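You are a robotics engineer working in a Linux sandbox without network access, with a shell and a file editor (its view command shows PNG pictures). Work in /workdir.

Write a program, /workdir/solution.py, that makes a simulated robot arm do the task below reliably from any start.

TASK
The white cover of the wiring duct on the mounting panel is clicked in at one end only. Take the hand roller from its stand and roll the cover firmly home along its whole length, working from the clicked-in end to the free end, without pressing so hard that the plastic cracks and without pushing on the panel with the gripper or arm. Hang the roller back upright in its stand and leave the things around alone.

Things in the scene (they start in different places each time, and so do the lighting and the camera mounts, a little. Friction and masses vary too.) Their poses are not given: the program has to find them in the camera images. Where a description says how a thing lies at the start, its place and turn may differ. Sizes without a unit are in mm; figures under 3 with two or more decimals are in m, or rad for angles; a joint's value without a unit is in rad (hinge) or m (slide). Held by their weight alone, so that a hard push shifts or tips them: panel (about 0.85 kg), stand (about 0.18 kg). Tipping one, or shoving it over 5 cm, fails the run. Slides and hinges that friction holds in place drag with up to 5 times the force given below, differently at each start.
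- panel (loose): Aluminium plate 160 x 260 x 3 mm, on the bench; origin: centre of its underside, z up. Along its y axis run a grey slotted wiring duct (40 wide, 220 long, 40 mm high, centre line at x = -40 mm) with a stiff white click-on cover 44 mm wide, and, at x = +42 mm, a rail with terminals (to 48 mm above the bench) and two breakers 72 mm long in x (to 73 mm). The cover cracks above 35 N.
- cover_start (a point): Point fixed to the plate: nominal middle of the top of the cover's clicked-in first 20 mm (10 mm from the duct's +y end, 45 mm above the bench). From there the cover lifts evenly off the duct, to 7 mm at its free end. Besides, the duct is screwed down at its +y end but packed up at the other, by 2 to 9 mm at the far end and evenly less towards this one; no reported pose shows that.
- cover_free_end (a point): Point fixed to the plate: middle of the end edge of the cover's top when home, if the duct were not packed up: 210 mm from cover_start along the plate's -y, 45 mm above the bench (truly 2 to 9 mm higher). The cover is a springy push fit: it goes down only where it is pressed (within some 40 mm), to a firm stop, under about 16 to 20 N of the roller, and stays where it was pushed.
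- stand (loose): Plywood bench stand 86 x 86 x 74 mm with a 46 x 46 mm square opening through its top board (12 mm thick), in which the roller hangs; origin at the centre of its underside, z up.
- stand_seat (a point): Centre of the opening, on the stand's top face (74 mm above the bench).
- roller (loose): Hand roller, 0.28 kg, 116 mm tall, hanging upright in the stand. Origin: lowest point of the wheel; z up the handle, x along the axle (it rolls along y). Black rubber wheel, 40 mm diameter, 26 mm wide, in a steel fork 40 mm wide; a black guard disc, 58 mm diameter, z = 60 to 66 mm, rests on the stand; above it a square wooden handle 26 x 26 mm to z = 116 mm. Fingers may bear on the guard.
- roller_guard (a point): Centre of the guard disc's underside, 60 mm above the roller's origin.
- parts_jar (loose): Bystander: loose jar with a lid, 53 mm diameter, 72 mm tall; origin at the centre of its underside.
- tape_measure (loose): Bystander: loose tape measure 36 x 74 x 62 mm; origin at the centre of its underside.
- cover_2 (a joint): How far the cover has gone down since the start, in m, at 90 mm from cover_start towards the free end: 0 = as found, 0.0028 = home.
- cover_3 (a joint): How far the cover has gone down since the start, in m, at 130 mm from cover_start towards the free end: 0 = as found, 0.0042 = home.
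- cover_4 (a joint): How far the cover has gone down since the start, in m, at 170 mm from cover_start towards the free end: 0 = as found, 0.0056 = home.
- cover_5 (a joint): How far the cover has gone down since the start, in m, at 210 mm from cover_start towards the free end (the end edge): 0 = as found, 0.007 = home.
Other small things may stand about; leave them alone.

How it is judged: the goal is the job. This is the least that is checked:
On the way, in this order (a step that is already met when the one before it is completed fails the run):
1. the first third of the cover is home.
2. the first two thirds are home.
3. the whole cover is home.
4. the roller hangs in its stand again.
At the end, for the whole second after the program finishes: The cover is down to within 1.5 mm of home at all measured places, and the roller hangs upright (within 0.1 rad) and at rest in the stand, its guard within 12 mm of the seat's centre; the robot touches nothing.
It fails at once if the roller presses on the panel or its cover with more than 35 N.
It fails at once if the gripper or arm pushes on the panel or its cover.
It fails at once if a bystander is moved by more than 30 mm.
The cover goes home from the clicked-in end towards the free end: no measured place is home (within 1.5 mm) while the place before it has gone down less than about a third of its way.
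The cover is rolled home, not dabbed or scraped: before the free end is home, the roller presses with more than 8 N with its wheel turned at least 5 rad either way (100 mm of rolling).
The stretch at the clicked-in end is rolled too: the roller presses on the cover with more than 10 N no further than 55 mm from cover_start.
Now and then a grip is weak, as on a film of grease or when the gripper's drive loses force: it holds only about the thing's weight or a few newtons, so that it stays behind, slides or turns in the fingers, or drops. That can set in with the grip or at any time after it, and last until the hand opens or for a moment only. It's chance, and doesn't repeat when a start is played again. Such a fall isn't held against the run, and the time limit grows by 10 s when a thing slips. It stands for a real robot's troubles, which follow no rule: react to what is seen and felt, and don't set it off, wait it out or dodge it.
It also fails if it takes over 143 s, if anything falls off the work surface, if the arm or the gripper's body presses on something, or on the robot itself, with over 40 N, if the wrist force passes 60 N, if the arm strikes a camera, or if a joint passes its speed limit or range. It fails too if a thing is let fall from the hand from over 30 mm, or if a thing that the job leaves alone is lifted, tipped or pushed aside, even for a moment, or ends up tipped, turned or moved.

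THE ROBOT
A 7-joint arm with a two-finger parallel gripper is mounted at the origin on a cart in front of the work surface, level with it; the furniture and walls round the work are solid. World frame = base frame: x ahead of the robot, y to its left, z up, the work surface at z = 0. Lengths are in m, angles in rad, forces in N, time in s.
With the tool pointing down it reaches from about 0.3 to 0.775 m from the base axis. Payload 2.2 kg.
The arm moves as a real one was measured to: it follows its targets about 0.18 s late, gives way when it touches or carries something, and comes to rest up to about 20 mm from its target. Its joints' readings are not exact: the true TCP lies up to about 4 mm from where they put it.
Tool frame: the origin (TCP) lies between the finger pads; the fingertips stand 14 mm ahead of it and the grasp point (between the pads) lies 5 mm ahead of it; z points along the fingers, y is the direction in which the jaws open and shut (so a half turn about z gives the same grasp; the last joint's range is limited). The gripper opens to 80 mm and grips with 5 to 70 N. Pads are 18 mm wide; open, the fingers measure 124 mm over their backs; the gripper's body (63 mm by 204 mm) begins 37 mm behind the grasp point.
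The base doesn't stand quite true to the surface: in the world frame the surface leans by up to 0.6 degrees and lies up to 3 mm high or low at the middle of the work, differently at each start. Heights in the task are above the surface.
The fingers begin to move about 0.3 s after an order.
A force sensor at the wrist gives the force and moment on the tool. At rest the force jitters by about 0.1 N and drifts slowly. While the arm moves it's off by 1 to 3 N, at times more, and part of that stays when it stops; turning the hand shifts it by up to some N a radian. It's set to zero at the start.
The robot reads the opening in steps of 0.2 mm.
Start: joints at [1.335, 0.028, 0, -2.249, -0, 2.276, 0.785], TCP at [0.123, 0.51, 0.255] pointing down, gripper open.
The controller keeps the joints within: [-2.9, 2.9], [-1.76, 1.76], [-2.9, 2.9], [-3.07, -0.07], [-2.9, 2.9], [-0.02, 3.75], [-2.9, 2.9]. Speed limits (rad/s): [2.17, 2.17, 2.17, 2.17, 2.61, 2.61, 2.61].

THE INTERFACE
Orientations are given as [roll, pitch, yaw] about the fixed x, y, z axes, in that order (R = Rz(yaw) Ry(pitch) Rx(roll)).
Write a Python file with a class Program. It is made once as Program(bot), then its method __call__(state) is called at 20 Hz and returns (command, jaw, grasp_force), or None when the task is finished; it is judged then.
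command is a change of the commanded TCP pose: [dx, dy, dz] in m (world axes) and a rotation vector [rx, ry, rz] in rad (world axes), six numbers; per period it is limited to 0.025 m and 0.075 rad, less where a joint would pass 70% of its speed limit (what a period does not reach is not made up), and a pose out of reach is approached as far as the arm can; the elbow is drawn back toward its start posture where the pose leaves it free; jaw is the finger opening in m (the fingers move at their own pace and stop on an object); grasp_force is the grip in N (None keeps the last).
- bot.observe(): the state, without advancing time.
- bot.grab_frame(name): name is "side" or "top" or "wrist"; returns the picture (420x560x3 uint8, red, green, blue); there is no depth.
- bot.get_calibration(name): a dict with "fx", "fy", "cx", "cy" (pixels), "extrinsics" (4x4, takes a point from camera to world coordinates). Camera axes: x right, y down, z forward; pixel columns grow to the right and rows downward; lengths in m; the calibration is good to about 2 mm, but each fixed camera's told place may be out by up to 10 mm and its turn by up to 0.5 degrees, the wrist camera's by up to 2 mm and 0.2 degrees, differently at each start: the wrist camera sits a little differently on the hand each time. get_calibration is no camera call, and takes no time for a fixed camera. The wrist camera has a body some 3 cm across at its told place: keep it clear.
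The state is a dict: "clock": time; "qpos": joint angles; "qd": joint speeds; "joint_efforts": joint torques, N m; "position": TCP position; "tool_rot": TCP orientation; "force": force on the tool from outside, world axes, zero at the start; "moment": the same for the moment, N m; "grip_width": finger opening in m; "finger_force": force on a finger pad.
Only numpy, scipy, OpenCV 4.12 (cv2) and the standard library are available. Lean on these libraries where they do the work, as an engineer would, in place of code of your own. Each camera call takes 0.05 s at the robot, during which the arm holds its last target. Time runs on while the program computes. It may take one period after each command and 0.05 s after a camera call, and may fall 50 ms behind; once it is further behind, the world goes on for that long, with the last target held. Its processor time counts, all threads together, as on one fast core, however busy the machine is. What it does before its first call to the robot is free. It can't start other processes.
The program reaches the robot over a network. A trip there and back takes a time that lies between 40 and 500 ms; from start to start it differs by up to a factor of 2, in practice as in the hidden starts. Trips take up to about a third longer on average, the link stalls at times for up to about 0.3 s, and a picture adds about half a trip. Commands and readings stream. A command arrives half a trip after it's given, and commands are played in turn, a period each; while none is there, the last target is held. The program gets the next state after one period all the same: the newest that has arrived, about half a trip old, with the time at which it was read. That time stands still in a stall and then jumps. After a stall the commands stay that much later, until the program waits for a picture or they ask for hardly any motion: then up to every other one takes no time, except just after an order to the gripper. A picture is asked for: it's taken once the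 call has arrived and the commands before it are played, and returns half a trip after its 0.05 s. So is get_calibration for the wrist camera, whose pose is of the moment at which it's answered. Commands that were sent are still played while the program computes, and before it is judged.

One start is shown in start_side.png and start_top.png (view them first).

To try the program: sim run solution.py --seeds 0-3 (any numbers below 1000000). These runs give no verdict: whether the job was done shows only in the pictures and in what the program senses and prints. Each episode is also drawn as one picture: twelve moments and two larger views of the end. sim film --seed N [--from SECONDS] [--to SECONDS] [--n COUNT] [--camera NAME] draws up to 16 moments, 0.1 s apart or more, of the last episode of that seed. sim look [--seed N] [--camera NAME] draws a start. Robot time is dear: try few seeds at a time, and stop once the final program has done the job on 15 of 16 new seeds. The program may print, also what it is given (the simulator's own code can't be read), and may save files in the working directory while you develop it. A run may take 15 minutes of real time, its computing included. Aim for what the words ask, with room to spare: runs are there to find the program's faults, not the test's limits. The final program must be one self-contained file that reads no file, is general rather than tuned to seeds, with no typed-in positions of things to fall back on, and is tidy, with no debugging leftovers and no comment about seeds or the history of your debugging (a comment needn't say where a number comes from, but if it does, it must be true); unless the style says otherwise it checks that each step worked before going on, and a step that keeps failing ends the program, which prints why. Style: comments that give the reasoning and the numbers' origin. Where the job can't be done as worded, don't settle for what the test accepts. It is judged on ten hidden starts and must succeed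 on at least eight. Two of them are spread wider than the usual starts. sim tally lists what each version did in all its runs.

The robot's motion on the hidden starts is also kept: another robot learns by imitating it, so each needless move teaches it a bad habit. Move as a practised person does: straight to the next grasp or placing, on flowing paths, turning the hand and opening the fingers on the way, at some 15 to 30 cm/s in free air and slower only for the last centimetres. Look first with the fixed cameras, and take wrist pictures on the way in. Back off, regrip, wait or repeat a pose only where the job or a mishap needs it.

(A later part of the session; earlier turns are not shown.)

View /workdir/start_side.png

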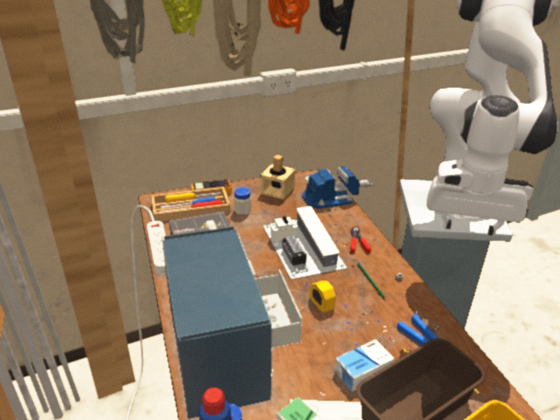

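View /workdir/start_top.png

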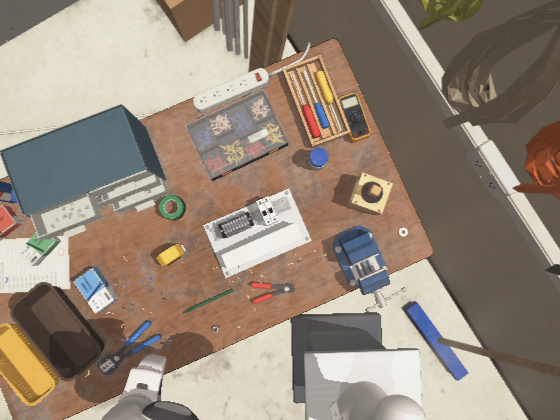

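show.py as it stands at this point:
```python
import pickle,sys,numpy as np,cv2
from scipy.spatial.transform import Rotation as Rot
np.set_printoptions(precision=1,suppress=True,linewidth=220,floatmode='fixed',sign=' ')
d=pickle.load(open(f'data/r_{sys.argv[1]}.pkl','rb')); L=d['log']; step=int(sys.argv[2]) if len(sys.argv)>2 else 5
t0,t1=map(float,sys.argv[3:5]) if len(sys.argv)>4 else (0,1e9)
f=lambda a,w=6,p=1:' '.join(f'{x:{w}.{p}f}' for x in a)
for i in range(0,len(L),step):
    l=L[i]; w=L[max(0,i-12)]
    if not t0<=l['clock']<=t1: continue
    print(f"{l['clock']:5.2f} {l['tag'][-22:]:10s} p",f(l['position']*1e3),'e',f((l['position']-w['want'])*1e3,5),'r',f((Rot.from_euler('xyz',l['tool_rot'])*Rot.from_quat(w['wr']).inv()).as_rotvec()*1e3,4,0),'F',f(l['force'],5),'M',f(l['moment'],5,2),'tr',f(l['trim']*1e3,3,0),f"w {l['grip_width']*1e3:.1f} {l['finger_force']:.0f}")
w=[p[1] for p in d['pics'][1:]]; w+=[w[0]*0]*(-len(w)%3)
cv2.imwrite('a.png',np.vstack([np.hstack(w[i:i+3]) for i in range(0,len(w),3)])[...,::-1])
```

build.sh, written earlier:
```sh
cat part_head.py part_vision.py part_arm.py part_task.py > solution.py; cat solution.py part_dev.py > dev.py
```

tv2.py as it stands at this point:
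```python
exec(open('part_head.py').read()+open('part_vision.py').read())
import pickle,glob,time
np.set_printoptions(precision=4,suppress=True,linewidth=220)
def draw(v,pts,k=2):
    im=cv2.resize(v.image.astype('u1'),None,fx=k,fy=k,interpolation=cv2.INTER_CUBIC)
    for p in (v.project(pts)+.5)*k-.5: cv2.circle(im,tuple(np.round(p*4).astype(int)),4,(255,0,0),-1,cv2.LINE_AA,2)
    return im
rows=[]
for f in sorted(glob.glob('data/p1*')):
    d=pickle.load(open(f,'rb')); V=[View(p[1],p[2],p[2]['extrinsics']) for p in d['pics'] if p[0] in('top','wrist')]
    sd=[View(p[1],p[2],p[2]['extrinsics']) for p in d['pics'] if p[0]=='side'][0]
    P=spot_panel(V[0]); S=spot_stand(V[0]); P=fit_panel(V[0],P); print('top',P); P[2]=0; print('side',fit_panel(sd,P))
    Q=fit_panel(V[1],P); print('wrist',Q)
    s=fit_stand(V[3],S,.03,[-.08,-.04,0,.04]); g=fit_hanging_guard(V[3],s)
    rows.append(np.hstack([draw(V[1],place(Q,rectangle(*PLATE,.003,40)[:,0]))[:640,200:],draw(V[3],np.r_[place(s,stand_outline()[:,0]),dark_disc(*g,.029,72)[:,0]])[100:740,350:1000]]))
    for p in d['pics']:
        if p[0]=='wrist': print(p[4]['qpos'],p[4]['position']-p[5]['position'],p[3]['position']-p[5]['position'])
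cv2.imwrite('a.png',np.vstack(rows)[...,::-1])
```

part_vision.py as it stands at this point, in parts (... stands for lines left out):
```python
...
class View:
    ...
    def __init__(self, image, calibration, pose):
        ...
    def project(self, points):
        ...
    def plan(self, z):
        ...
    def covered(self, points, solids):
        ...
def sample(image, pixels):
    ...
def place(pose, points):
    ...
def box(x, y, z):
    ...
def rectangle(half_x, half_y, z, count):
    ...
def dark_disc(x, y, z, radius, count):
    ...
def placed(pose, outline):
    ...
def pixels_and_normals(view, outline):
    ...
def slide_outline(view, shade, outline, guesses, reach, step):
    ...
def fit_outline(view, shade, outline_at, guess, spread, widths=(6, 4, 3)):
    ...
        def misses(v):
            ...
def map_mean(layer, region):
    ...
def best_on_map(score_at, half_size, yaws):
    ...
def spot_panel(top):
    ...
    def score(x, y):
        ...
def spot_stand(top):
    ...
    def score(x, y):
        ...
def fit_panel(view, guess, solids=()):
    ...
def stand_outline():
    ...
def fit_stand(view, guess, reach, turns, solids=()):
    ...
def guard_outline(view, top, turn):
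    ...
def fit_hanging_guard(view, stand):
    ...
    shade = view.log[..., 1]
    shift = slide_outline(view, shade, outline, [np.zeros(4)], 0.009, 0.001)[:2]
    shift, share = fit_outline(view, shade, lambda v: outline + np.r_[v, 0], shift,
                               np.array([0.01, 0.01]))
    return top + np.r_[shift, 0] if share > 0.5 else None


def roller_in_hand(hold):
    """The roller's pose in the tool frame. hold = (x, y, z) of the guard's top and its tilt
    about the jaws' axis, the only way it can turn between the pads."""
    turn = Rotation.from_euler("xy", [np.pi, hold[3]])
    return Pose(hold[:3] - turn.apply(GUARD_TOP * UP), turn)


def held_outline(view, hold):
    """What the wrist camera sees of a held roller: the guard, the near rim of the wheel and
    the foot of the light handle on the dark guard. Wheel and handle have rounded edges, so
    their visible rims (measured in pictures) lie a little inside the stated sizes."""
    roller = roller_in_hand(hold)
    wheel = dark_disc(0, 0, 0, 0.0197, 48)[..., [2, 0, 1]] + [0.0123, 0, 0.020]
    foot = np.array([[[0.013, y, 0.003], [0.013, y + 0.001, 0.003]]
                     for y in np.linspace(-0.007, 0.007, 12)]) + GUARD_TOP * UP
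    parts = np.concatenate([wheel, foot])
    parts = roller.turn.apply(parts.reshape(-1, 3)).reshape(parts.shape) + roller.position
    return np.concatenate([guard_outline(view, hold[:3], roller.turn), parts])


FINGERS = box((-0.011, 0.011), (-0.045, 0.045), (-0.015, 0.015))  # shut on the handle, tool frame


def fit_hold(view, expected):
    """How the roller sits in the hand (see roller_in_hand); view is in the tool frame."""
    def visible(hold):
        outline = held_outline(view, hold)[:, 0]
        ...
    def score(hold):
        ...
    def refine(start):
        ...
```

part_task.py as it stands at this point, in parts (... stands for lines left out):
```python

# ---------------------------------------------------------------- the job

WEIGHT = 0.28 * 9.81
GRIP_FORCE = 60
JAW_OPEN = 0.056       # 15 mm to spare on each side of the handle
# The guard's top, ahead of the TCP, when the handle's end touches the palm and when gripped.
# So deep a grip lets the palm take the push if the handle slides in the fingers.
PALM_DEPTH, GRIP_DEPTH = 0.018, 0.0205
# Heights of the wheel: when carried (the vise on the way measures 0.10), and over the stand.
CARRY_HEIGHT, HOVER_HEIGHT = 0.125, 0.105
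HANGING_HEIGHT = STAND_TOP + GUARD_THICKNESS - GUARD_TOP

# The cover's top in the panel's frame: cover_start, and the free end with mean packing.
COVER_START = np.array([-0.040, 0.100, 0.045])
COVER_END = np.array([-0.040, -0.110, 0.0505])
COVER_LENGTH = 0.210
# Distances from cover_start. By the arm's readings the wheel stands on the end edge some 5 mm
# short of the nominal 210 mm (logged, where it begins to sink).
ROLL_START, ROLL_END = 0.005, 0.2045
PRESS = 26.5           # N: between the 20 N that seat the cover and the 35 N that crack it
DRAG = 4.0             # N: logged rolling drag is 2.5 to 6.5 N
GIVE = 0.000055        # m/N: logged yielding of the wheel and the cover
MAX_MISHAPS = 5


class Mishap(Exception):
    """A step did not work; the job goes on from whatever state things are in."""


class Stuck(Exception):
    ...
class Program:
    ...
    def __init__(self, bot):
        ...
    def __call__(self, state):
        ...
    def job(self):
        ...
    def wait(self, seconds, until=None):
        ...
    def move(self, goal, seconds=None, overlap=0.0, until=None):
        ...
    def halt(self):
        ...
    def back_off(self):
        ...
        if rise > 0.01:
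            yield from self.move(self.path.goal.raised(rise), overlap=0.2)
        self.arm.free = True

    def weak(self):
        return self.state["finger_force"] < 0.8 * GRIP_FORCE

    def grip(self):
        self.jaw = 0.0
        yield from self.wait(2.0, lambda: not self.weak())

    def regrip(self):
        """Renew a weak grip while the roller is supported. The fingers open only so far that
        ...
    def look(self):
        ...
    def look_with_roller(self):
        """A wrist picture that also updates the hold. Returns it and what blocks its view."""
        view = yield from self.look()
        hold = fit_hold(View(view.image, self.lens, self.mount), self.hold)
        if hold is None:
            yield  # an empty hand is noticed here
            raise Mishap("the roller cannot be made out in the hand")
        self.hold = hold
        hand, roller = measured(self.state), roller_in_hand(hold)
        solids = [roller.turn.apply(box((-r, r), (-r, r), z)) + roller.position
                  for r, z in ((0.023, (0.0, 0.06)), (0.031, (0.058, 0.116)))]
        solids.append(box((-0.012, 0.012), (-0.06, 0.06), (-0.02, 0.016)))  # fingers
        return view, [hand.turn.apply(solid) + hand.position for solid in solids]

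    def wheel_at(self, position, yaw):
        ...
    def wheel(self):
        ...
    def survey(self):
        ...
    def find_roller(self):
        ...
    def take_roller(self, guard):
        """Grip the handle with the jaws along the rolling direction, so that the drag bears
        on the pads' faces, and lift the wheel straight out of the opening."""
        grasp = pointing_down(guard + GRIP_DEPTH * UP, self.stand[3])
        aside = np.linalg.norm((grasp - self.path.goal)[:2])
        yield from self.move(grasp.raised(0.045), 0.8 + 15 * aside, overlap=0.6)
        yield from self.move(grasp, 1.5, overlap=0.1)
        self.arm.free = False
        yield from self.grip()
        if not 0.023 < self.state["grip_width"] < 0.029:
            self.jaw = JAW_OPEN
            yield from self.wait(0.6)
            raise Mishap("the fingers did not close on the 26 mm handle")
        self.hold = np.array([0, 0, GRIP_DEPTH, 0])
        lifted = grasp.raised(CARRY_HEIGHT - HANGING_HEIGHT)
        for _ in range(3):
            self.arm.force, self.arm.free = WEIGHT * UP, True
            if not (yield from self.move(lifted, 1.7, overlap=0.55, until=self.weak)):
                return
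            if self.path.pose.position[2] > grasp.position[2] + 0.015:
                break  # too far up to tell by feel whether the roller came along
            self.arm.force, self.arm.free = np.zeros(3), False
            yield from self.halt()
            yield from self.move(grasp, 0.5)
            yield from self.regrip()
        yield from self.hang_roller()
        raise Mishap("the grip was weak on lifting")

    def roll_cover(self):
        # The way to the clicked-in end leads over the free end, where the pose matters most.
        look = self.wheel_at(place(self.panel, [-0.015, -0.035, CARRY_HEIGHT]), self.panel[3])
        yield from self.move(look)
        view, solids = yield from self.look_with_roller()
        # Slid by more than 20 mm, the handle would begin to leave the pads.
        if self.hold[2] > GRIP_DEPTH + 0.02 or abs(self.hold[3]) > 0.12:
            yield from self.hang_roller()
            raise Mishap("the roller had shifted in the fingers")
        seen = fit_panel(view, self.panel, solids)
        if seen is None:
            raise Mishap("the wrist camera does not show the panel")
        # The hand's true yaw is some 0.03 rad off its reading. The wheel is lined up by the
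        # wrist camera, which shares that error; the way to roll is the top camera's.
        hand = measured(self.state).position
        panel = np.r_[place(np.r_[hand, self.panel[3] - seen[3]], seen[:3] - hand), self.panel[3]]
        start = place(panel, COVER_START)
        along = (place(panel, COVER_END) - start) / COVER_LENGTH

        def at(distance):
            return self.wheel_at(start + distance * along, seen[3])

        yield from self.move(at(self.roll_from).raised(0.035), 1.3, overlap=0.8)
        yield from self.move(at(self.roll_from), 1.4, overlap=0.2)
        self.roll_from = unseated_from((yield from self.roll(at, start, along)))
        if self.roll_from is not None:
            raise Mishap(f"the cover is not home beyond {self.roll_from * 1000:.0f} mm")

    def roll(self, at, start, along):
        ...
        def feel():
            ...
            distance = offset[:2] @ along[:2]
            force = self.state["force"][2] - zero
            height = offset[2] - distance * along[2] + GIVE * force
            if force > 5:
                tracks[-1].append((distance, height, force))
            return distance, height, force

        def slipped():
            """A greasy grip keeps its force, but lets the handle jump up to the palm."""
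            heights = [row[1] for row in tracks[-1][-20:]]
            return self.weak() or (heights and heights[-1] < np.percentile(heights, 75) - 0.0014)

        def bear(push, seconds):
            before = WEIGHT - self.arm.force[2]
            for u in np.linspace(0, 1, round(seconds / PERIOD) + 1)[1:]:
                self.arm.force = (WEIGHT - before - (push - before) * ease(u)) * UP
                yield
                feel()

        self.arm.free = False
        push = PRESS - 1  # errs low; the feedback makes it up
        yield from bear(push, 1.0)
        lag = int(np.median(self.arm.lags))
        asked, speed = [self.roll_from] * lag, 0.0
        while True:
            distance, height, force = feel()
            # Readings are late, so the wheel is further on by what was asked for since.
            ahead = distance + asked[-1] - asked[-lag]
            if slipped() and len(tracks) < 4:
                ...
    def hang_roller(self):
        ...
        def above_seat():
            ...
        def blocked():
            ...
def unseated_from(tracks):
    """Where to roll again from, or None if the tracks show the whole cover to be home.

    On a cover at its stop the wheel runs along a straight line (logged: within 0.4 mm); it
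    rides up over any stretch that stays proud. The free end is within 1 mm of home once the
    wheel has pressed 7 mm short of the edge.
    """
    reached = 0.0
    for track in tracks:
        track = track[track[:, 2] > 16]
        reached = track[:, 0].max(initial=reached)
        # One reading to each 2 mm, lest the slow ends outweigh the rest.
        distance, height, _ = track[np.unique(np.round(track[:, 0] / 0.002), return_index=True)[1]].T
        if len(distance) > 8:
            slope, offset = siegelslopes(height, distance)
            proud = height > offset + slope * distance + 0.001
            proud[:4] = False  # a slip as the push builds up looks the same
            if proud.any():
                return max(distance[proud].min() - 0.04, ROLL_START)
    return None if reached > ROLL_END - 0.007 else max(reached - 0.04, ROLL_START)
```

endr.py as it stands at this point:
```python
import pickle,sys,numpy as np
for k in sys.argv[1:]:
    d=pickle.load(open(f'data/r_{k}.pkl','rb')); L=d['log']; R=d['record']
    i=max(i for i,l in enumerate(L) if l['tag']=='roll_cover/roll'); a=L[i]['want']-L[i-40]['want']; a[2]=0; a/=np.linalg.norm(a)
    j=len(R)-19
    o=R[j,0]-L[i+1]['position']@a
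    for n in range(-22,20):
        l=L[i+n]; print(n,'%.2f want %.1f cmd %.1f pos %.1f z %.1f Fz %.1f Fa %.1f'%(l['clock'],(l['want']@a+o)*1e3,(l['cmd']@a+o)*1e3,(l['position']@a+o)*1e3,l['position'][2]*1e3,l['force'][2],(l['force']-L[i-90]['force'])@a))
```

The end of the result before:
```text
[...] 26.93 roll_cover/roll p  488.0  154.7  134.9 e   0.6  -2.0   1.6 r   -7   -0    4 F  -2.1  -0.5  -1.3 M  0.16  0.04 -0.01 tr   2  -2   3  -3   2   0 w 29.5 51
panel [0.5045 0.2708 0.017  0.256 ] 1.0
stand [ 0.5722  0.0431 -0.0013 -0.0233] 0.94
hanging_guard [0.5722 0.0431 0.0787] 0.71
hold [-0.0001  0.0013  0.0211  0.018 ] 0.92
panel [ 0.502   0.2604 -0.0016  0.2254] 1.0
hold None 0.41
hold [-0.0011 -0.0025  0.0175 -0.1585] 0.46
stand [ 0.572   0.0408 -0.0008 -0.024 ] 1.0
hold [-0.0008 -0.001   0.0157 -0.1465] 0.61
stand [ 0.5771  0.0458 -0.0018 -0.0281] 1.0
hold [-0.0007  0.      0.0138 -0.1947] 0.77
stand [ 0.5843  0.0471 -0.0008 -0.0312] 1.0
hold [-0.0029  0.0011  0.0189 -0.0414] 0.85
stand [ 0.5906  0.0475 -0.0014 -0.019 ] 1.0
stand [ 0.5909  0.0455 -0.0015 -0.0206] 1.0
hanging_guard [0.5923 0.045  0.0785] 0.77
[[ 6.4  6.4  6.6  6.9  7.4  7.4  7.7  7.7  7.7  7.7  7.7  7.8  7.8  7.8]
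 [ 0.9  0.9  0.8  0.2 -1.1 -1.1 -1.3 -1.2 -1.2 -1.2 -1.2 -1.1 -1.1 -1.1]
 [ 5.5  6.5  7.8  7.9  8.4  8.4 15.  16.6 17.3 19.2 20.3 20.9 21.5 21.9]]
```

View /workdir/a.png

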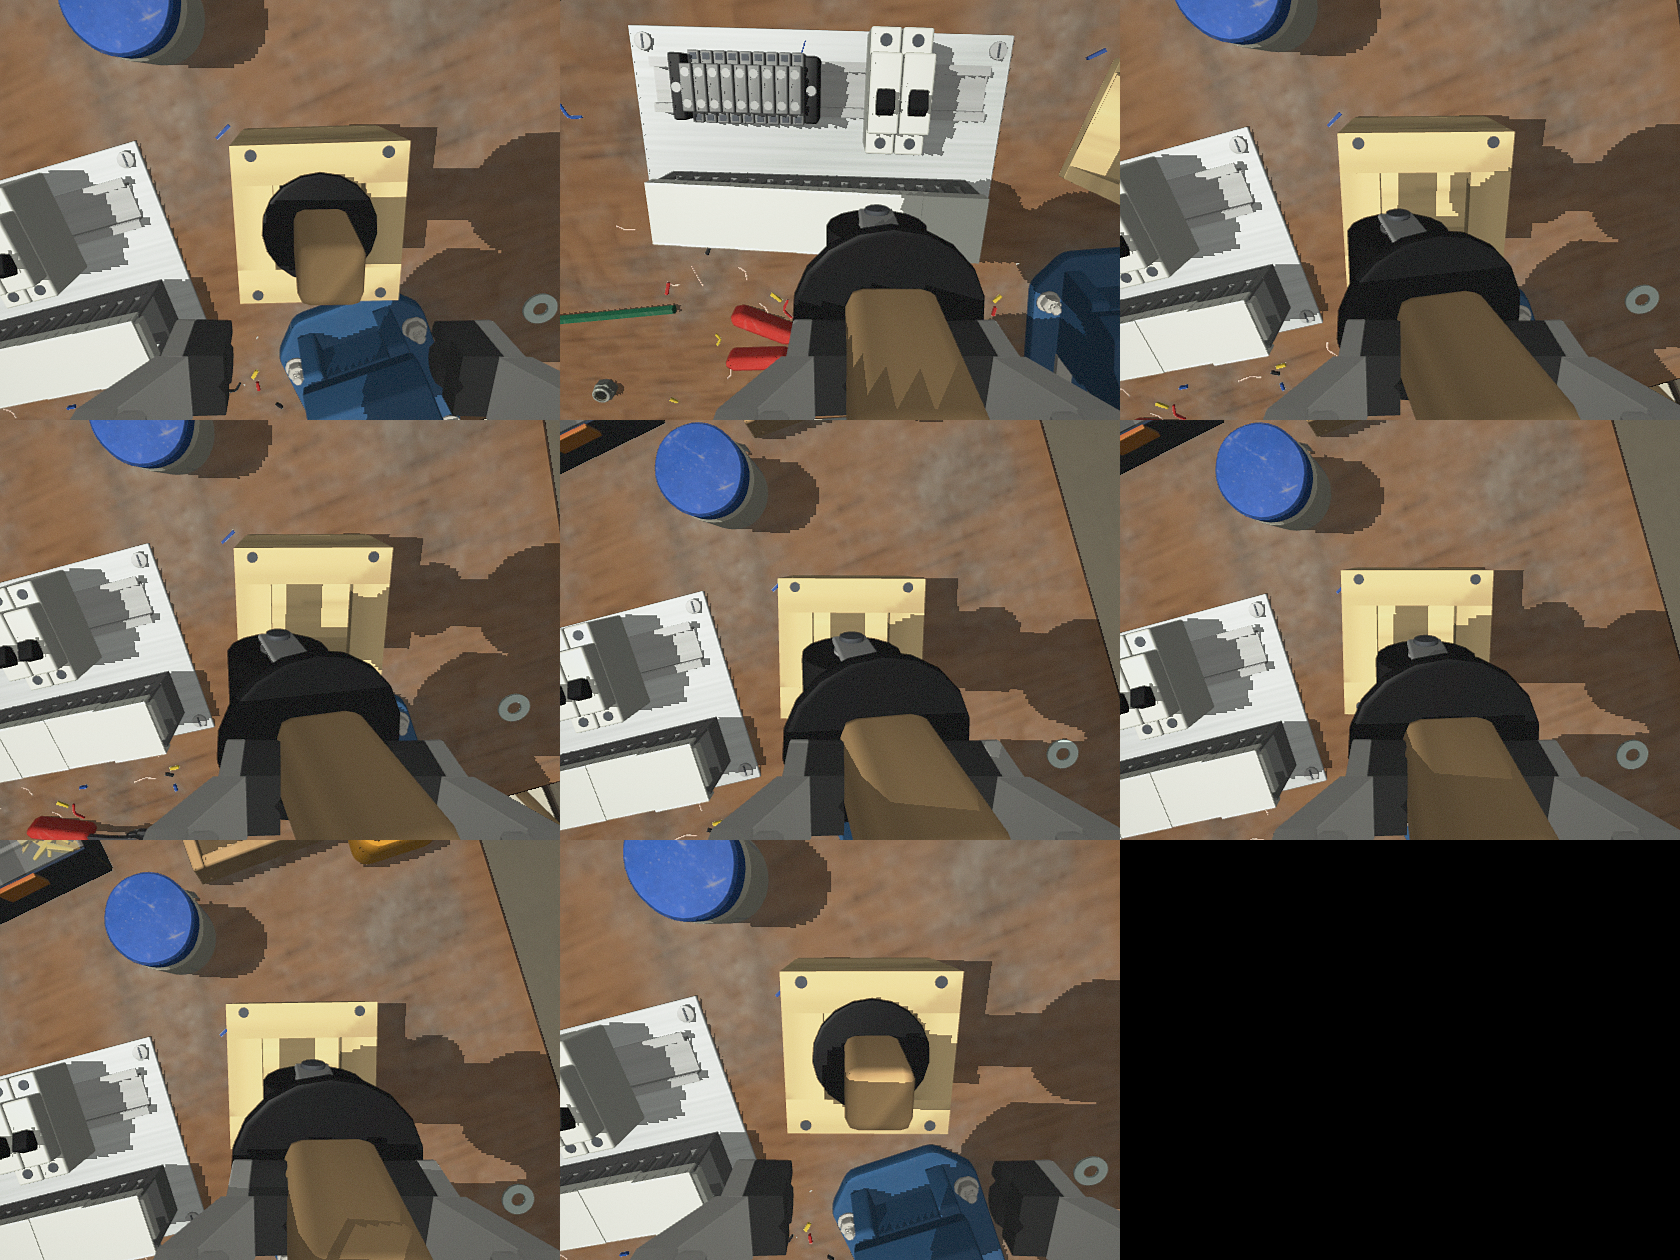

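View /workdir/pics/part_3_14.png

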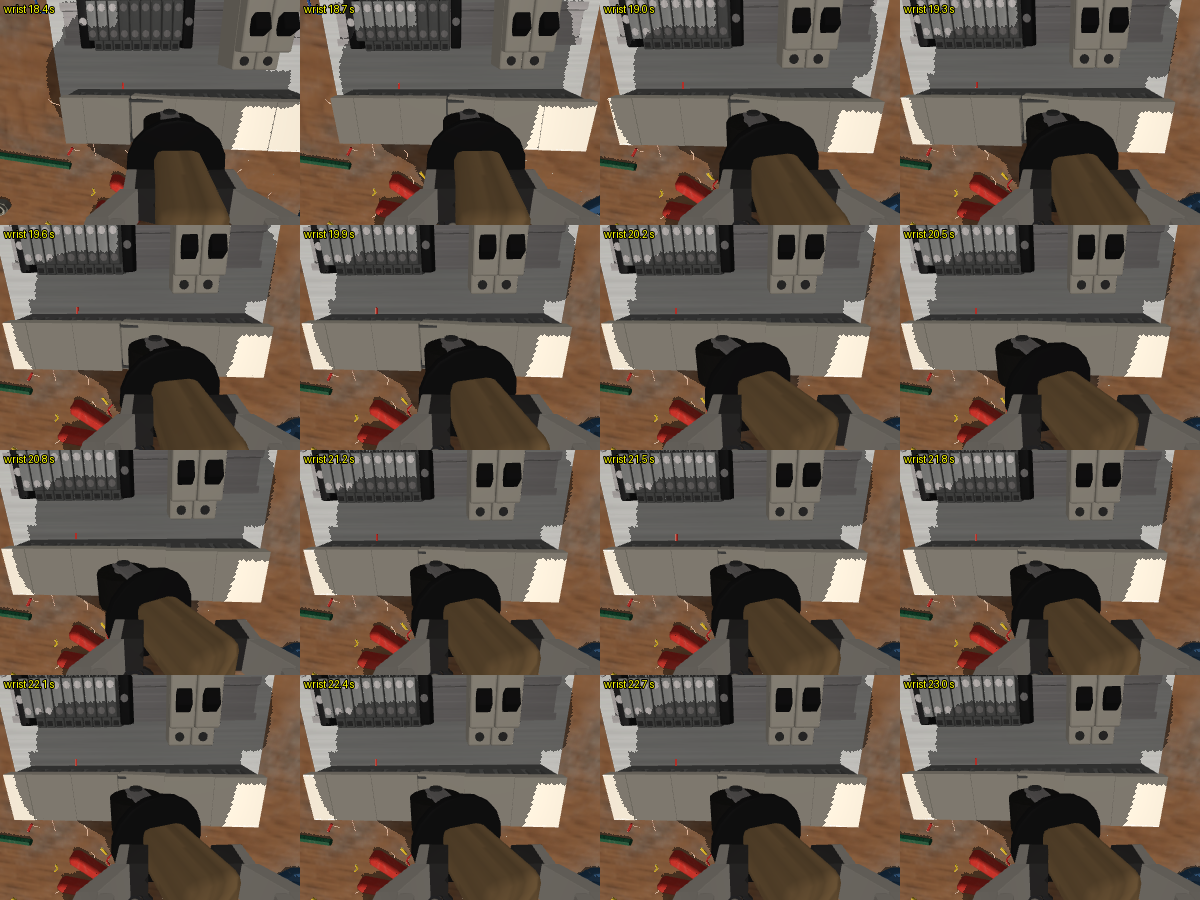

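```bash
cd /workdir; cp data/r_95612551.pkl data/wedge_a.pkl; cp data/r_95669233.pkl data/wedge_b.pkl; python3 - <<'E'
import pickle,glob,numpy as np
for f in sorted(glob.glob('data/r_*'))+glob.glob('data/slip*'):
    L=pickle.load(open(f,'rb'))['log']
    if 'held' in L[0]:
        w=[(round(l['clock'],2),round(l['finger_force'])) for l in L if l['held'] and l['finger_force']<58 and 'grip' not in l['tag']]
        if w: print(f,len(w),w[:5])
s=open('part_vision.py').read()
a=s.index("def roller_in_hand"); b=s.index("def held_outline")
s=s[:a]+'''def roller_in_hand(hold):
    """The roller's pose in the tool frame. hold = (x, y, z) of the guard's top, its swing about
    the jaws' axis, and its lean towards one finger."""
    turn = Rotation.from_euler("xy", [np.pi + hold[4], hold[3]])
    return Pose(hold[:3] - turn.apply(GUARD_TOP * UP), turn)


'''+s[b:]
a=s.index("FINGERS = box")
s=s[:a]+'''def fit_hold(view, expected, wedged):
    """How the roller sits in the hand (see roller_in_hand), from a view in the tool frame.
    It can lean towards a finger only if it has wedged the jaws apart."""
    fingers = box((-0.011, 0.011), (-0.045, 0.045), (-0.015, 0.015))
    beside_fork = abs(np.sin(np.linspace(0, 2 * np.pi, 48, endpoint=False) + np.pi / 2)) > 0.4
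    shade = view.log[..., 0]
    slope = np.dstack(np.gradient(cv2.GaussianBlur(shade, (0, 0), 2))[::-1])

    def visible(hold):
        guard, wheel, foot = np.split(held_outline(view, hold)[:, 0], [72, 120])
        return np.r_[~view.covered(guard, [wheel, fingers]) & (guard[:, 0] > hold[0]),
                     ~view.covered(wheel, [guard]) & beside_fork, np.ones(len(foot), bool)]

    def score(hold):
        pixels, normal = pixels_and_normals(view, held_outline(view, hold)[visible(hold)])
        return np.tanh((sample(slope, pixels[None])[0] * normal).sum(1) / 0.05).mean()

    def refine(start):
        seen = visible(start)
        spread = np.array([0.004, 0.003, 0.006, 0.06, 0.1 if wedged else 0.003])
        return fit_outline(view, shade, lambda v: held_outline(view, v)[seen], start, spread, (9, 5, 3))

    hold, share = refine(np.r_[expected[:4], expected[4] * wedged])
    if share < 0.7:  # it has moved: try it slid along the fingers and turned about the pads
        if wedged:
            grid = [0], (0.012, 0.018, 0.024), np.arange(-0.2, 0.21, 0.1), np.arange(-0.6, 0.61, 0.05)
        else:
            grid = (-0.003, 0, 0.003), np.arange(0.013, 0.054, 0.004), np.arange(-0.3, 0.31, 0.06), [0]
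        tried = [np.array([x + out * np.sin(swing), -out * np.sin(lean),
                           0.005 + out * np.cos(swing) * np.cos(lean), swing, lean])
                 for x, out, swing, lean in itertools.product(*grid)]
        fits = [(hold, share)] + [refine(start) for start in sorted(tried, key=score)[-4:]]
        hold, share = max(fits, key=lambda fit: fit[1])
    return hold if share > 0.55 else None

'''
open('part_vision.py','w').write(s)

s=open('part_task.py').read()
a=s.index("# The guard's top, ahead"); b=s.index("# Heights of the wheel")
s=s[:a]+'''# The guard's top, ahead of the TCP, with the handle's end against the palm (32 mm behind the
# TCP). Gripped so, the push does not rest on friction, and the palm also holds it upright.
GRIP_DEPTH = HANDLE_LENGTH - 0.032
'''+s[b:]
s=s.replace("guard + GRIP_DEPTH * UP, self.stand[3])","guard + (GRIP_DEPTH - 0.001) * UP, self.stand[3])")
s=s.replace("np.array([0, 0, GRIP_DEPTH, 0])","np.array([0, 0, GRIP_DEPTH, 0, 0])")
s=s.replace("self.lens, self.mount), self.hold)","self.lens, self.mount), self.hold, self.wedged())")
s=s.replace('''    def grip(self)''','''    def wedged(self):
        return self.state["grip_width"] > 0.0275  # the handle is 26 mm square

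    def grip(self)''')
s=s.replace('if not 0.023 < self.state["grip_width"] < 0.029:','if self.wedged() or self.state["grip_width"] < 0.023:').replace("close on the 26 mm handle","close squarely on the handle")
s=s.replace("or abs(self.hold[3]) > 0.12:","or abs(self.hold[3]) > 0.12 or self.wedged():")
s=s.replace("# Slid by more than 20 mm, the handle would begin to leave the pads.\n        if self.hold[2] > GRIP_DEPTH + 0.02","# Pressing on a roller that has slid far, a weak grip would let the palm hammer on it.\n        if self.hold[2] > GRIP_DEPTH + 0.012")
a=s.index("        def slipped"); b=s.index("        def bear")
s=s[:a]+s[b:]
a=s.index("            if slipped()"); b=s.index("                continue\n")
s=s[:a]+'''            if self.weak() and len(tracks) < 4:
                # Lifting off would leave the roller behind, so grip again here. Eased back off
                # the drag, it stands between palm and cover while the fingers open.
                self.path.head_for(at(min(max(ahead - 0.012, distance), ROLL_END - 0.015)), 0.4)
                yield from bear(16, 0.5)
                yield from self.wait(0.4)
                if self.weak():
                    yield from self.regrip()
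                    self.hold[2] = GRIP_DEPTH
                tracks.append([])
                asked, speed = [feel()[0]] * lag, 0.0
                self.path.head_for(at(asked[-1]), 0.5)
                yield from bear(push, 0.5)
                if self.wedged():
                    raise Mishap("the roller has tipped between the fingers")
'''+s[b:]
s=s.replace("            proud[:4] = False  # a slip as the push builds up looks the same\n","")
s=s.replace("MAX_MISHAPS = 5","MAX_MISHAPS = 6")
open('part_task.py','w').write(s)
E
sh build.sh; cat > tv7.py <<'E'
exec(open('tv5.py').read().split("d=pickle")[0])
o=[]
for f,ids in (('wedge_a',(2,3,5,7)),('wedge_b',(2,3))):
    d=pickle.load(open(f'data/{f}.pkl','rb')); c,st=d['cal']['wrist']; M=np.linalg.inv(measured(st).matrix())@c['extrinsics']
    for i in ids:
        v=View(d['pics'][i][1],c,M); t=time.time(); w=d['pics'][i][2]['grip_width']; h=fit_hold(v,np.array([0,0,.018,0,0]),w>.0275); print(w,h,time.time()-t)
        o.append(draw(v,held_outline(v,h if h is not None else np.zeros(5))[:,0])[380:780,350:850])
cv2.imwrite('a.png',np.vstack([np.hstack(o[:3]),np.hstack(o[3:])])[...,::-1])
E
python3 tv7.py
```

View /workdir/a.png

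```text
data/r_82934350.pkl 1 [(9.2, 58)]
data/r_88465336.pkl 17 [(10.64, 26), (10.65, 26), (10.69, 26), (10.74, 26), (10.82, 26)]
data/r_89070488.pkl 1 [(9.09, 56)]
data/r_92329260.pkl 82 [(12.32, 5), (12.38, 5), (12.43, 5), (12.46, 5), (12.51, 5)]
data/r_95612551.pkl 416 [(8.88, 54), (8.93, 54), (9.0, 53), (9.05, 53), (9.08, 53)]
data/r_95669233.pkl 266 [(10.79, 26), (18.73, 5), (18.77, 5), (18.78, 5), (18.83, 7)]
data/slip_c.pkl 17 [(10.64, 26), (10.65, 26), (10.69, 26), (10.74, 26), (10.82, 26)]
data/slip_b.pkl 2 [(12.13, 36), (12.18, 28)]
   share 0.94 0.025651 [-0.0001  0.0013  0.0211  0.0178 -0.0014] 0.038643598556518555
   share 0.41    share 0.62    share 0.78    share 0.56    share 0.75 0.029509999999999998 [-0.0023 -0.0024  0.0223  0.0325  0.2542] 0.4031031131744385
   share 0.81 0.027694 [-0.0026 -0.001   0.0213  0.0106  0.1401] 0.05485987663269043
   share 0.89 0.025651 [-0.0029  0.0011  0.0189 -0.044   0.0161] 0.0476381778717041
   share 0.91 0.025651 [-0.0002  0.0014  0.0245  0.0066  0.0002] 0.04001212120056152
   share 0.33    share 0.72    share 0.51    share 0.70    share 0.76 0.032007 [-0.0033 -0.009   0.0337  0.0101  0.3532] 0.3704409599304199
```

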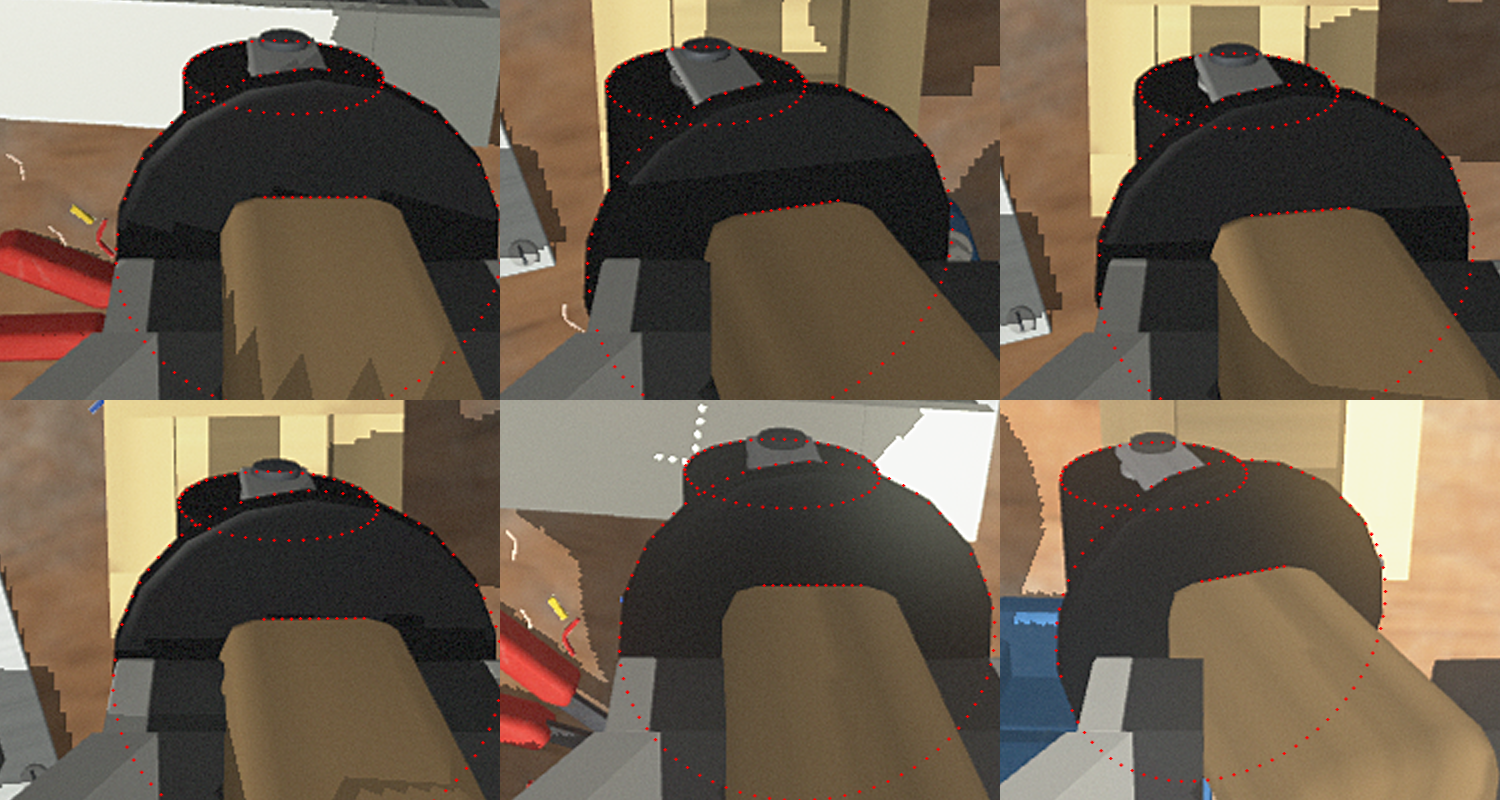

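```bash
cd /workdir; python3 - <<'E'
s=open('part_task.py').read()
s=s.replace("> 0.0275  # the handle is 26 mm square","> 0.0265  # a square grip reads 25.6 to 25.9 mm")
s=s.replace("< 0.8 * GRIP_FORCE","< 0.92 * GRIP_FORCE  # a sound grip reads over 58 N")
s=s.replace('''        yield from self.wait(2.0, lambda: not self.weak())
''','''        yield from self.wait(2.5, lambda: self.state["finger_force"] > 2 and self.state["grip_width"] < 0.032)
        yield from self.wait(0.5, lambda: not self.weak())
''')
open('part_task.py','w').write(s)
E
sh build.sh; . ./mk.sh; mk t1.py roll_cover/roll 45 "r[0],r[1],5";  mk t2.py roll_cover/roll 75 "r[0],r[1],5"; mk t3.py take_roller/move 53 "r[0],r[1],5"; sim run t1.py --seeds 14 | grep -v drawn; sim run t2.py --seeds 2 | grep -v drawn; sim run t3.py --seeds 3 | grep -v drawn; python3 show.py 95669233 3 18 23.5 | cut -c1-200;  python3 show.py 92416886 2 7.3 9.5 | cut -c1-200
```

```text
seed 14: ran (38.7 s, 0.92 s of it while the program computed)
  peaks (forces smoothed over 0.04 s; joint_speed as a share of its limit): {'wrist_N': 25.83, 'joint_speed': 0.2}
  printed:
    At 10.2 s: weak grip, gripping again.
    inject 21.125
    At 22.6 s: weak grip, gripping again.
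    Done: the cover is home and the roller hangs in its stand.
    reach 202.4 last 203.8 dz 0.1 F [16.6 26.1 36.3] log 95669233 lag 14.0 weak (9.475, 24.3833, 100) shares [1.0, 0.87, 0.74, 0.91, 1.0, 0.82, 0.9, 0.88, 0.78]
1 run
seed 2: ran (33.77 s, 0.81 s of it while the program computed)
  peaks (forces smoothed over 0.04 s; joint_speed as a share of its limit): {'wrist_N': 24.4, 'joint_speed': 0.21}
  printed:
    inject 18.675
    At 20.1 s: weak grip, gripping again.
    Done: the cover is home and the roller hangs in its stand.
    reach 202.3 last 203.3 dz -0.0 F [14.1 26.  27.6] log 95612551 lag 13.0 weak (19.1583, 21.8083, 48) shares [1.0, 0.94, 0.67, 0.93, 1.0, 0.89, 1.0, 0.99, 0.78]
1 run
seed 3: ran (32.14 s, 0.89 s of it while the program computed)
  peaks (forces smoothed over 0.04 s; joint_speed as a share of its limit): {'wrist_N': 23.65, 'joint_speed': 0.35}
  printed:
    Done: the cover is home and the roller hangs in its stand.
    reach 201.8 last 203.9 dz -0.1 F [23.9 25.4 27.2] log 92416886 lag 13.0 weak None shares [1.0, 0.75, 0.76, 0.94, 1.0, 0.89, 0.72, 0.8, 0.78]
1 run
18.02 roll_cover/roll/bear p  413.6  354.7  145.8 e  -2.5  -0.7   2.0 r  -11   -3    7 F   0.0   0.4  -3.2 M  0.06  0.01  0.00 tr   1  -2   4 -12  -2   2 w 25.7 60
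18.18 roll_cover/roll/bear p  413.8  354.6  138.9 e  -2.2  -0.8   1.7 r  -11   -3    5 F   0.1   0.4  -3.3 M  0.03 -0.03 -0.00 tr   1  -2   4 -12  -2   2 w 25.7 60
18.32 roll_cover/roll/bear p  414.7  353.8  133.4 e  -1.3  -1.7   1.2 r  -10   -3    3 F  -0.4  -0.0  -3.8 M  0.00 -0.06 -0.00 tr   1  -2   4 -12  -2   2 w 25.7 60
18.48 roll_cover/roll/bear p  414.8  353.9  129.5 e  -1.2  -1.6   0.1 r   -9   -2    2 F   0.0   0.3  -3.5 M  0.02 -0.03  0.00 tr   1  -2   4 -12  -2   2 w 25.7 60
18.60 roll_cover/roll/bear p  414.8  354.1  128.5 e  -1.3  -1.4  -0.0 r   -9   -2    2 F  -1.1  -0.5   0.6 M -0.17  0.27  0.00 tr   1  -2   4 -12  -2   2 w 25.7 60
18.78 roll_cover/roll/bear p  414.6  354.2  128.4 e  -1.4  -1.3  -0.1 r  -10   -3    3 F  -1.1  -0.4   2.0 M -0.15  0.28 -0.00 tr   1  -2   4 -12  -2   2 w 25.7 60
18.89 roll_cover/roll p  414.4  354.1  128.2 e  -1.6  -1.4  -0.3 r  -11   -3    4 F  -0.8  -0.3   5.8 M -0.07  0.23 -0.01 tr   1  -2   4 -12  -2   2 w 25.7 60
19.08 roll_cover/roll p  414.1  353.9  127.8 e  -2.0  -1.5  -0.7 r  -13   -4    4 F  -0.6   0.2  13.0 M  0.04  0.14 -0.01 tr   1  -2   4 -12  -2   2 w 25.7 60
19.23 roll_cover/roll p  413.9  353.8  127.7 e  -2.1  -1.6  -0.9 r  -13   -4    3 F  -0.4   0.2  16.9 M  0.08  0.11 -0.01 tr   1  -2   4 -12  -2   2 w 25.7 60
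19.37 roll_cover/roll p  413.9  353.8  127.6 e  -2.1  -1.6  -1.0 r  -14   -4    2 F  -0.4   0.3  18.9 M  0.05  0.12 -0.00 tr   1  -2   4 -12  -2   2 w 25.7 60
19.52 roll_cover/roll p  413.9  353.8  127.5 e  -2.2  -1.5  -1.1 r  -14   -3    1 F  -0.8   0.5  20.7 M  0.11  0.20 -0.00 tr   1  -2   4 -12  -2   2 w 25.7 60
19.68 roll_cover/roll p  414.4  353.1  127.5 e  -2.5  -0.9  -1.1 r  -14   -4    1 F  -2.2   1.2  22.6 M  0.27  0.55  0.01 tr   1  -2   4 -12  -2   2 w 25.7 60
19.83 roll_cover/roll p  416.9  349.6  127.6 e  -1.8  -1.8  -1.1 r  -15   -4    1 F  -3.5   1.7  22.9 M  0.29  0.85  0.04 tr   1  -2   4 -12  -2   2 w 25.7 60
19.98 roll_cover/roll p  420.6  343.8  127.9 e  -0.6  -3.6  -0.9 r  -16   -4    1 F  -3.5   1.2  23.4 M  0.29  0.84  0.06 tr   1  -2   4 -12  -2   2 w 25.7 60
20.11 roll_cover/roll p  424.1  338.3  128.1 e  -0.6  -3.8  -0.9 r  -17   -4    1 F  -3.5   1.6  23.4 M  0.31  0.82  0.07 tr   1  -2   4 -12  -2   2 w 25.7 60
20.26 roll_cover/roll p  427.7  332.8  128.4 e  -1.3  -2.8  -0.8 r  -17   -4    2 F  -4.1   2.5  23.5 M  0.70  1.08  0.06 tr   1  -2   4 -12  -2   2 w 25.7 60
20.31 roll_cover/roll p  428.5  331.5  128.6 e  -5.0   2.9  -0.8 r  -16   -3    2 F  -4.5   3.8  21.9 M  0.97  1.15  0.06 tr   1  -2   4 -12  -2   2 w 25.7 60
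20.58 roll_cover/roll p  434.6  322.2  129.0 e  -3.4   0.5  -0.7 r  -15   -2    3 F  -2.1   1.2  22.2 M  0.10  0.65  0.07 tr   1  -2   4 -12  -2   2 w 25.7 60
20.70 roll_cover/roll p  440.3  313.4  129.2 e  -2.1  -1.4  -0.6 r  -17   -3    2 F  -3.1   1.6  23.4 M  0.36  0.90  0.05 tr   1  -2   4 -12  -2   2 w 25.7 60
20.86 roll_cover/roll p  444.7  306.5  129.5 e  -2.3  -1.4  -0.5 r  -18   -4   -0 F  -2.9   1.4  23.2 M  0.32  0.76  0.08 tr   1  -2   4 -12  -2   2 w 25.7 60
21.00 roll_cover/roll p  446.7  303.4  129.7 e  -4.8   2.5  -0.5 r  -18   -4    1 F  -4.4   3.0  23.1 M  0.72  1.15  0.06 tr   1  -2   4 -12  -2   2 w 25.7 60
21.16 roll_cover/roll p  448.3  301.1  129.9 e  -7.6   7.0  -0.6 r  -14   -2    3 F  -6.1   3.8  23.9 M  0.99  1.49  0.05 tr   1  -2   4 -12  -2   2 w 25.7 60
21.31 roll_cover/roll p  451.4  296.4  130.0 e  -9.1   9.2  -0.7 r  -13   -1    4 F  -5.5   4.6  24.5 M  1.07  1.50  0.05 tr   1  -2   4 -12  -2   2 w 25.7 60
21.43 roll_cover/roll p  455.3  290.4  130.4 e  -9.6  10.1  -0.6 r  -14   -2    4 F  -3.6   1.3  23.8 M  0.23  0.94  0.07 tr   1  -2   4 -12  -2   2 w 25.7 60
21.63 roll_cover/roll p  465.4  274.8  130.9 e  -4.1   1.5  -0.3 r  -16   -3    1 F  -4.4   2.7  24.8 M  0.61  1.19  0.06 tr   1  -2   4 -12  -2   2 w 25.7 60
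21.74 roll_cover/roll/bear p  468.1  270.2  130.0 e  -5.8   3.8  -1.3 r  -17   -0   -0 F  -2.4   4.5  19.1 M  1.12  0.93  0.03 tr   1  -2   4 -12  -2   2 w 26.3 5
21.92 roll_cover/roll/bear p  470.3  266.9  130.1 e  -8.1   7.4  -1.4 r  -14    1    1 F  -3.8   5.2  20.7 M  1.43  1.01 -0.01 tr   1  -2   4 -12  -2   2 w 26.6 5
22.07 roll_cover/roll/bear p  474.0  261.7  130.3 e  -9.0   9.1  -1.4 r  -13    1    1 F  -3.6   4.3  20.4 M  1.30  1.03 -0.01 tr   1  -2   4 -12  -2   2 w 30.9 5
22.21 roll_cover/roll p  478.9  253.7  130.2 e  -8.6   8.1  -1.8 r  -13    1    0 F  -4.5   5.5  20.6 M  1.49  1.30  0.03 tr   1  -2   4 -12  -2   2 w 30.0 15
22.38 roll_cover/roll p  484.0  245.8  130.6 e  -4.3   1.4  -1.4 r  -12    0    0 F  -1.6   1.0  21.6 M  0.56  0.64  0.04 tr   1  -2   4 -12  -2   2 w 29.7 13
22.51 roll_cover/roll p  485.9  242.1  130.7 e   1.9  -8.9  -1.1 r  -12   -0   -5 F  -0.1   0.0  20.4 M  0.33  0.11  0.06 tr   1  -2   4 -12  -2   2 w 29.7 11
22.68 roll_cover/roll/regrip p  484.6  245.0  131.0 e   2.5  -8.8  -0.8 r  -12   -1   -0 F  -0.3  -1.2  15.3 M -0.13  0.27  0.03 tr   1  -2   4 -12  -2   2 w 29.7 10
22.83 roll_cover/roll/regrip p  481.3  250.8  130.8 e  -0.9  -3.0  -1.0 r  -13   -0    3 F  -2.1  -0.2  13.2 M  0.08  0.63  0.03 tr   1  -2   4 -12  -2   2 w 29.7 9
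22.93 roll_cover/roll/regrip p  480.1  252.9  130.7 e  -2.0  -1.0  -1.0 r  -13   -0    4 F  -2.1  -0.2  12.1 M  0.06  0.61  0.03 tr   1  -2   4 -12  -2   2 w 29.7 9
23.12 roll_cover/roll/regrip p  480.0  253.0  130.7 e  -2.1  -0.8  -1.0 r  -13   -0    4 F  -3.5   0.5  15.8 M  0.38  0.85  0.00 tr   1  -2   4 -12  -2   2 w 28.6 55
23.27 roll_cover/roll/regrip p  480.0  253.1  130.7 e  -2.1  -0.8  -1.0 r  -13   -0    4 F  -1.4   0.2  12.8 M  0.23  0.44  0.02 tr   1  -2   4 -12  -2   2 w 28.4 54
23.43 roll_cover/roll/regrip p  480.0  253.1  130.7 e  -2.1  -0.8  -1.0 r  -13   -0    4 F  -1.3  -0.1  10.9 M  0.12  0.30  0.01 tr   1  -2   4 -12  -2   2 w 28.8 16
 7.31 take_roller/move p  641.0   32.2  164.4 e  -0.0   0.6   4.1 r    6   -3    0 F  -0.1  -1.8  -0.6 M -0.03  0.02 -0.01 tr  -0  -1   3   0   6  -2 w 56.1 0
 7.39 take_roller/move p  641.4   33.3  156.8 e  -0.4   0.7   5.4 r    9   -3   -1 F  -0.1  -1.5  -0.6 M -0.02  0.02 -0.00 tr  -0  -1   3  -0   6  -2 w 56.1 0
 7.54 take_roller/move p  641.7   34.7  142.4 e  -0.8   1.3  -0.3 r   12   -2   -2 F   0.8  -1.5  -0.6 M -0.02 -0.00 -0.02 tr  -0  -1   3  -1   6  -2 w 56.1 0
 7.62 take_roller/move p  641.7   35.0  136.2 e  -1.2   1.2   0.8 r   13   -1   -3 F   0.2  -1.4  -0.7 M -0.03  0.01 -0.02 tr   0  -1   3  -2   6  -2 w 56.1 0
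 7.68 take_roller/move p  641.6   34.9  131.6 e  -1.4   0.9   1.9 r   12   -1   -3 F  -0.1  -1.5  -0.5 M -0.02  0.02 -0.01 tr   0  -1   3  -3   7  -2 w 56.1 0
 7.83 take_roller/move p  641.5   34.1  124.4 e  -1.5   0.1  -0.1 r    4    0    2 F   0.5  -1.9  -0.3 M -0.03  0.01 -0.01 tr   0  -1   3  -4   7  -2 w 56.1 0
 7.93 take_roller/move p  641.5   33.9  120.1 e  -1.5  -0.1   1.3 r    1    0    1 F   0.0  -1.3   0.2 M -0.02  0.00 -0.01 tr   0  -1   3  -4   6  -2 w 56.1 0
 8.04 take_roller/grip p  641.4   34.0  115.0 e  -1.6   0.0   1.7 r   -1    0    0 F   0.2  -1.4  -0.0 M -0.01 -0.00 -0.01 tr   0  -1   3  -4   6  -2 w 56.1 0
 8.14 take_roller/grip p  641.3   33.9  109.8 e  -1.7  -0.1   1.7 r   -2    1    0 F  -0.1  -1.6  -0.4 M -0.01  0.01 -0.01 tr   0  -1   3  -4   6  -2 w 56.1 0
 8.22 take_roller/grip p  641.2   33.7  106.1 e  -1.8  -0.3   2.4 r   -3    1    0 F  -0.2  -1.5  -0.7 M -0.00  0.00 -0.02 tr   0  -1   3  -4   6  -2 w 56.1 0
 8.32 take_roller/grip p  641.3   33.5  101.5 e  -1.7  -0.5   1.2 r   -4    1    1 F   0.3  -1.7  -0.3 M -0.02  0.01 -0.02 tr   0  -1   3  -4   6  -2 w 56.1 0
 8.43 take_roller/grip p  641.5   33.4   98.2 e  -1.5  -0.6   0.2 r   -5    2    1 F   0.3  -1.8  -0.3 M -0.01  0.01 -0.02 tr   0  -1   3  -4   6  -2 w 56.1 0
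 8.53 take_roller/grip p  641.7   33.4   96.5 e  -1.3  -0.6  -0.3 r   -5    2    1 F   0.2  -1.5  -0.7 M -0.01  0.00 -0.01 tr   0  -1   3  -4   6  -2 w 56.1 0
 8.63 take_roller/grip p  641.7   33.5   95.9 e  -1.3  -0.5  -0.5 r   -5    2    0 F   0.2  -1.1  -0.6 M  0.01  0.02 -0.01 tr   0  -1   3  -4   6  -2 w 56.1 0
 8.71 take_roller/grip p  641.7   33.5   95.8 e  -1.3  -0.5  -0.6 r   -5    2    0 F   0.3  -1.3  -0.5 M  0.00  0.01 -0.01 tr   0  -1   3  -4   6  -2 w 56.1 0
 8.83 take_roller/grip p  641.7   33.4   95.6 e  -1.3  -0.6  -0.7 r   -4    2    0 F   0.1  -1.2   0.2 M  0.01  0.00 -0.00 tr   0  -1   3  -4   6  -2 w 51.3 0
 8.94 take_roller/grip p  641.7   33.4   95.7 e  -1.3  -0.6  -0.7 r   -4    2   -0 F   0.2  -1.1  -0.3 M -0.01  0.01 -0.02 tr   0  -1   3  -4   6  -2 w 41.1 0
 9.03 take_roller/grip p  641.7   33.5   95.7 e  -1.3  -0.5  -0.7 r   -4    2   -0 F  -0.1  -0.5  -0.2 M  0.15  0.12 -0.06 tr   0  -1   3  -4   6  -2 w 32.9 0
 9.11 take_roller/grip p  641.7   34.2   95.7 e  -1.3   0.2  -0.6 r   -3    2    0 F   0.6  -1.0  -1.5 M  0.03 -0.03 -0.08 tr   0  -1   3  -4   6  -2 w 25.7 60
 9.23 take_roller/move p  641.6   34.2   95.7 e  -1.4   0.2  -0.7 r   -3    2    0 F   0.5  -0.9  -0.6 M  0.04 -0.08 -0.02 tr   1  -1   3  -3   6  -2 w 25.7 60
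 9.32 take_roller/move p  641.7   34.2   95.7 e  -1.4   0.2  -0.7 r   -3    2    0 F   0.5  -0.9  -0.5 M  0.04 -0.09 -0.02 tr   1  -1   3  -3   6  -2 w 25.7 60
 9.41 take_roller/move p  641.7   34.2   95.7 e  -1.3   0.2  -0.7 r   -3    2    0 F   0.5  -0.8  -0.6 M  0.05 -0.10 -0.01 tr   1  -1   3  -3   6  -2 w 25.7 60
```

```bash
cd /workdir; python3 -c "
import pickle,numpy as np
for k in (95669233,95612551,92416886):
  d=pickle.load(open(f'data/r_{k}.pkl','rb'));print([n for n in d['notes'] if 'hold' in n]); print([(round(l['clock'],2),l['tag'],l['force'][2].round(1)) for l in d['log'] if l['force'][2]>28])"
sed -i 's/(GRIP_DEPTH - 0.001) \* UP/(GRIP_DEPTH - 0.0015) * UP/' part_task.py; sh build.sh; . ./mk.sh; mk t3.py take_roller/move 3 "r[0],r[1],5"; mk t4.py take_roller/move 2 "r[0],0.029*(s.state['position'][2]<0.15),60";  sim run t3.py --seeds 21 | grep -v drawn; sim run t4.py --seeds 22 | grep -v drawn
```

```text
['hold [-0.0002  0.0017  0.019   0.0146 -0.0102] 0.91', 'hold [-0.0011  0.0008  0.0188  0.0181  0.0682] 0.82']
[(21.72, 'roll_cover/roll/bear', np.float64(33.2))]
['hold [-0.0003  0.0013  0.0183  0.0189 -0.0055] 0.93', 'hold [-0.0003  0.0013  0.0185  0.0218  0.0006] 0.89']
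[]
['hold [ 0.0003  0.0013  0.0179  0.0254 -0.0098] 0.94', 'hold [ 0.0004  0.0013  0.0177  0.0268 -0.0054] 0.89']
[]
seed 21: ran (44.41 s, 1.02 s of it while the program computed)
  peaks (forces smoothed over 0.04 s; joint_speed as a share of its limit): {'wrist_N': 24.65, 'joint_speed': 0.23}
  printed:
    inject 9.4667
    At 15.2 s: the grip was weak on lifting.
    Done: the cover is home and the roller hangs in its stand.
    reach 204.7 last 208.3 dz -1.3 F [25.7 26.3 28.4] log 89605085 lag 14.0 weak (9.9583, 14.6583, 79) shares [1.0, 0.94, 0.65, 0.89, 0.98, 0.95, 0.68, 0.94, 1.0, 0.91, 0.95, 0.95, 0.7]
1 run
seed 22: ran (42.37 s, 1.39 s of it while the program computed)
  peaks (forces smoothed over 0.04 s; joint_speed as a share of its limit): {'wrist_N': 24.65, 'joint_speed': 0.33}
  printed:
    inject 10.05
    At 13.3 s: the roller slipped out of the fingers.
    Done: the cover is home and the roller hangs in its stand.
    reach 203.2 last 204.6 dz -0.2 F [24.6 26.1 27.4] log 93139081 lag 16.0 weak (11.0833, 12.8917, 20) shares [1.0, 0.94, 0.85, 0.22, 0.47, 0.25, 0.5, 0.48, 0.88, 0.81, 0.94, 0.99, 0.93, 0.97, 0.96, 0.76]
1 run
```

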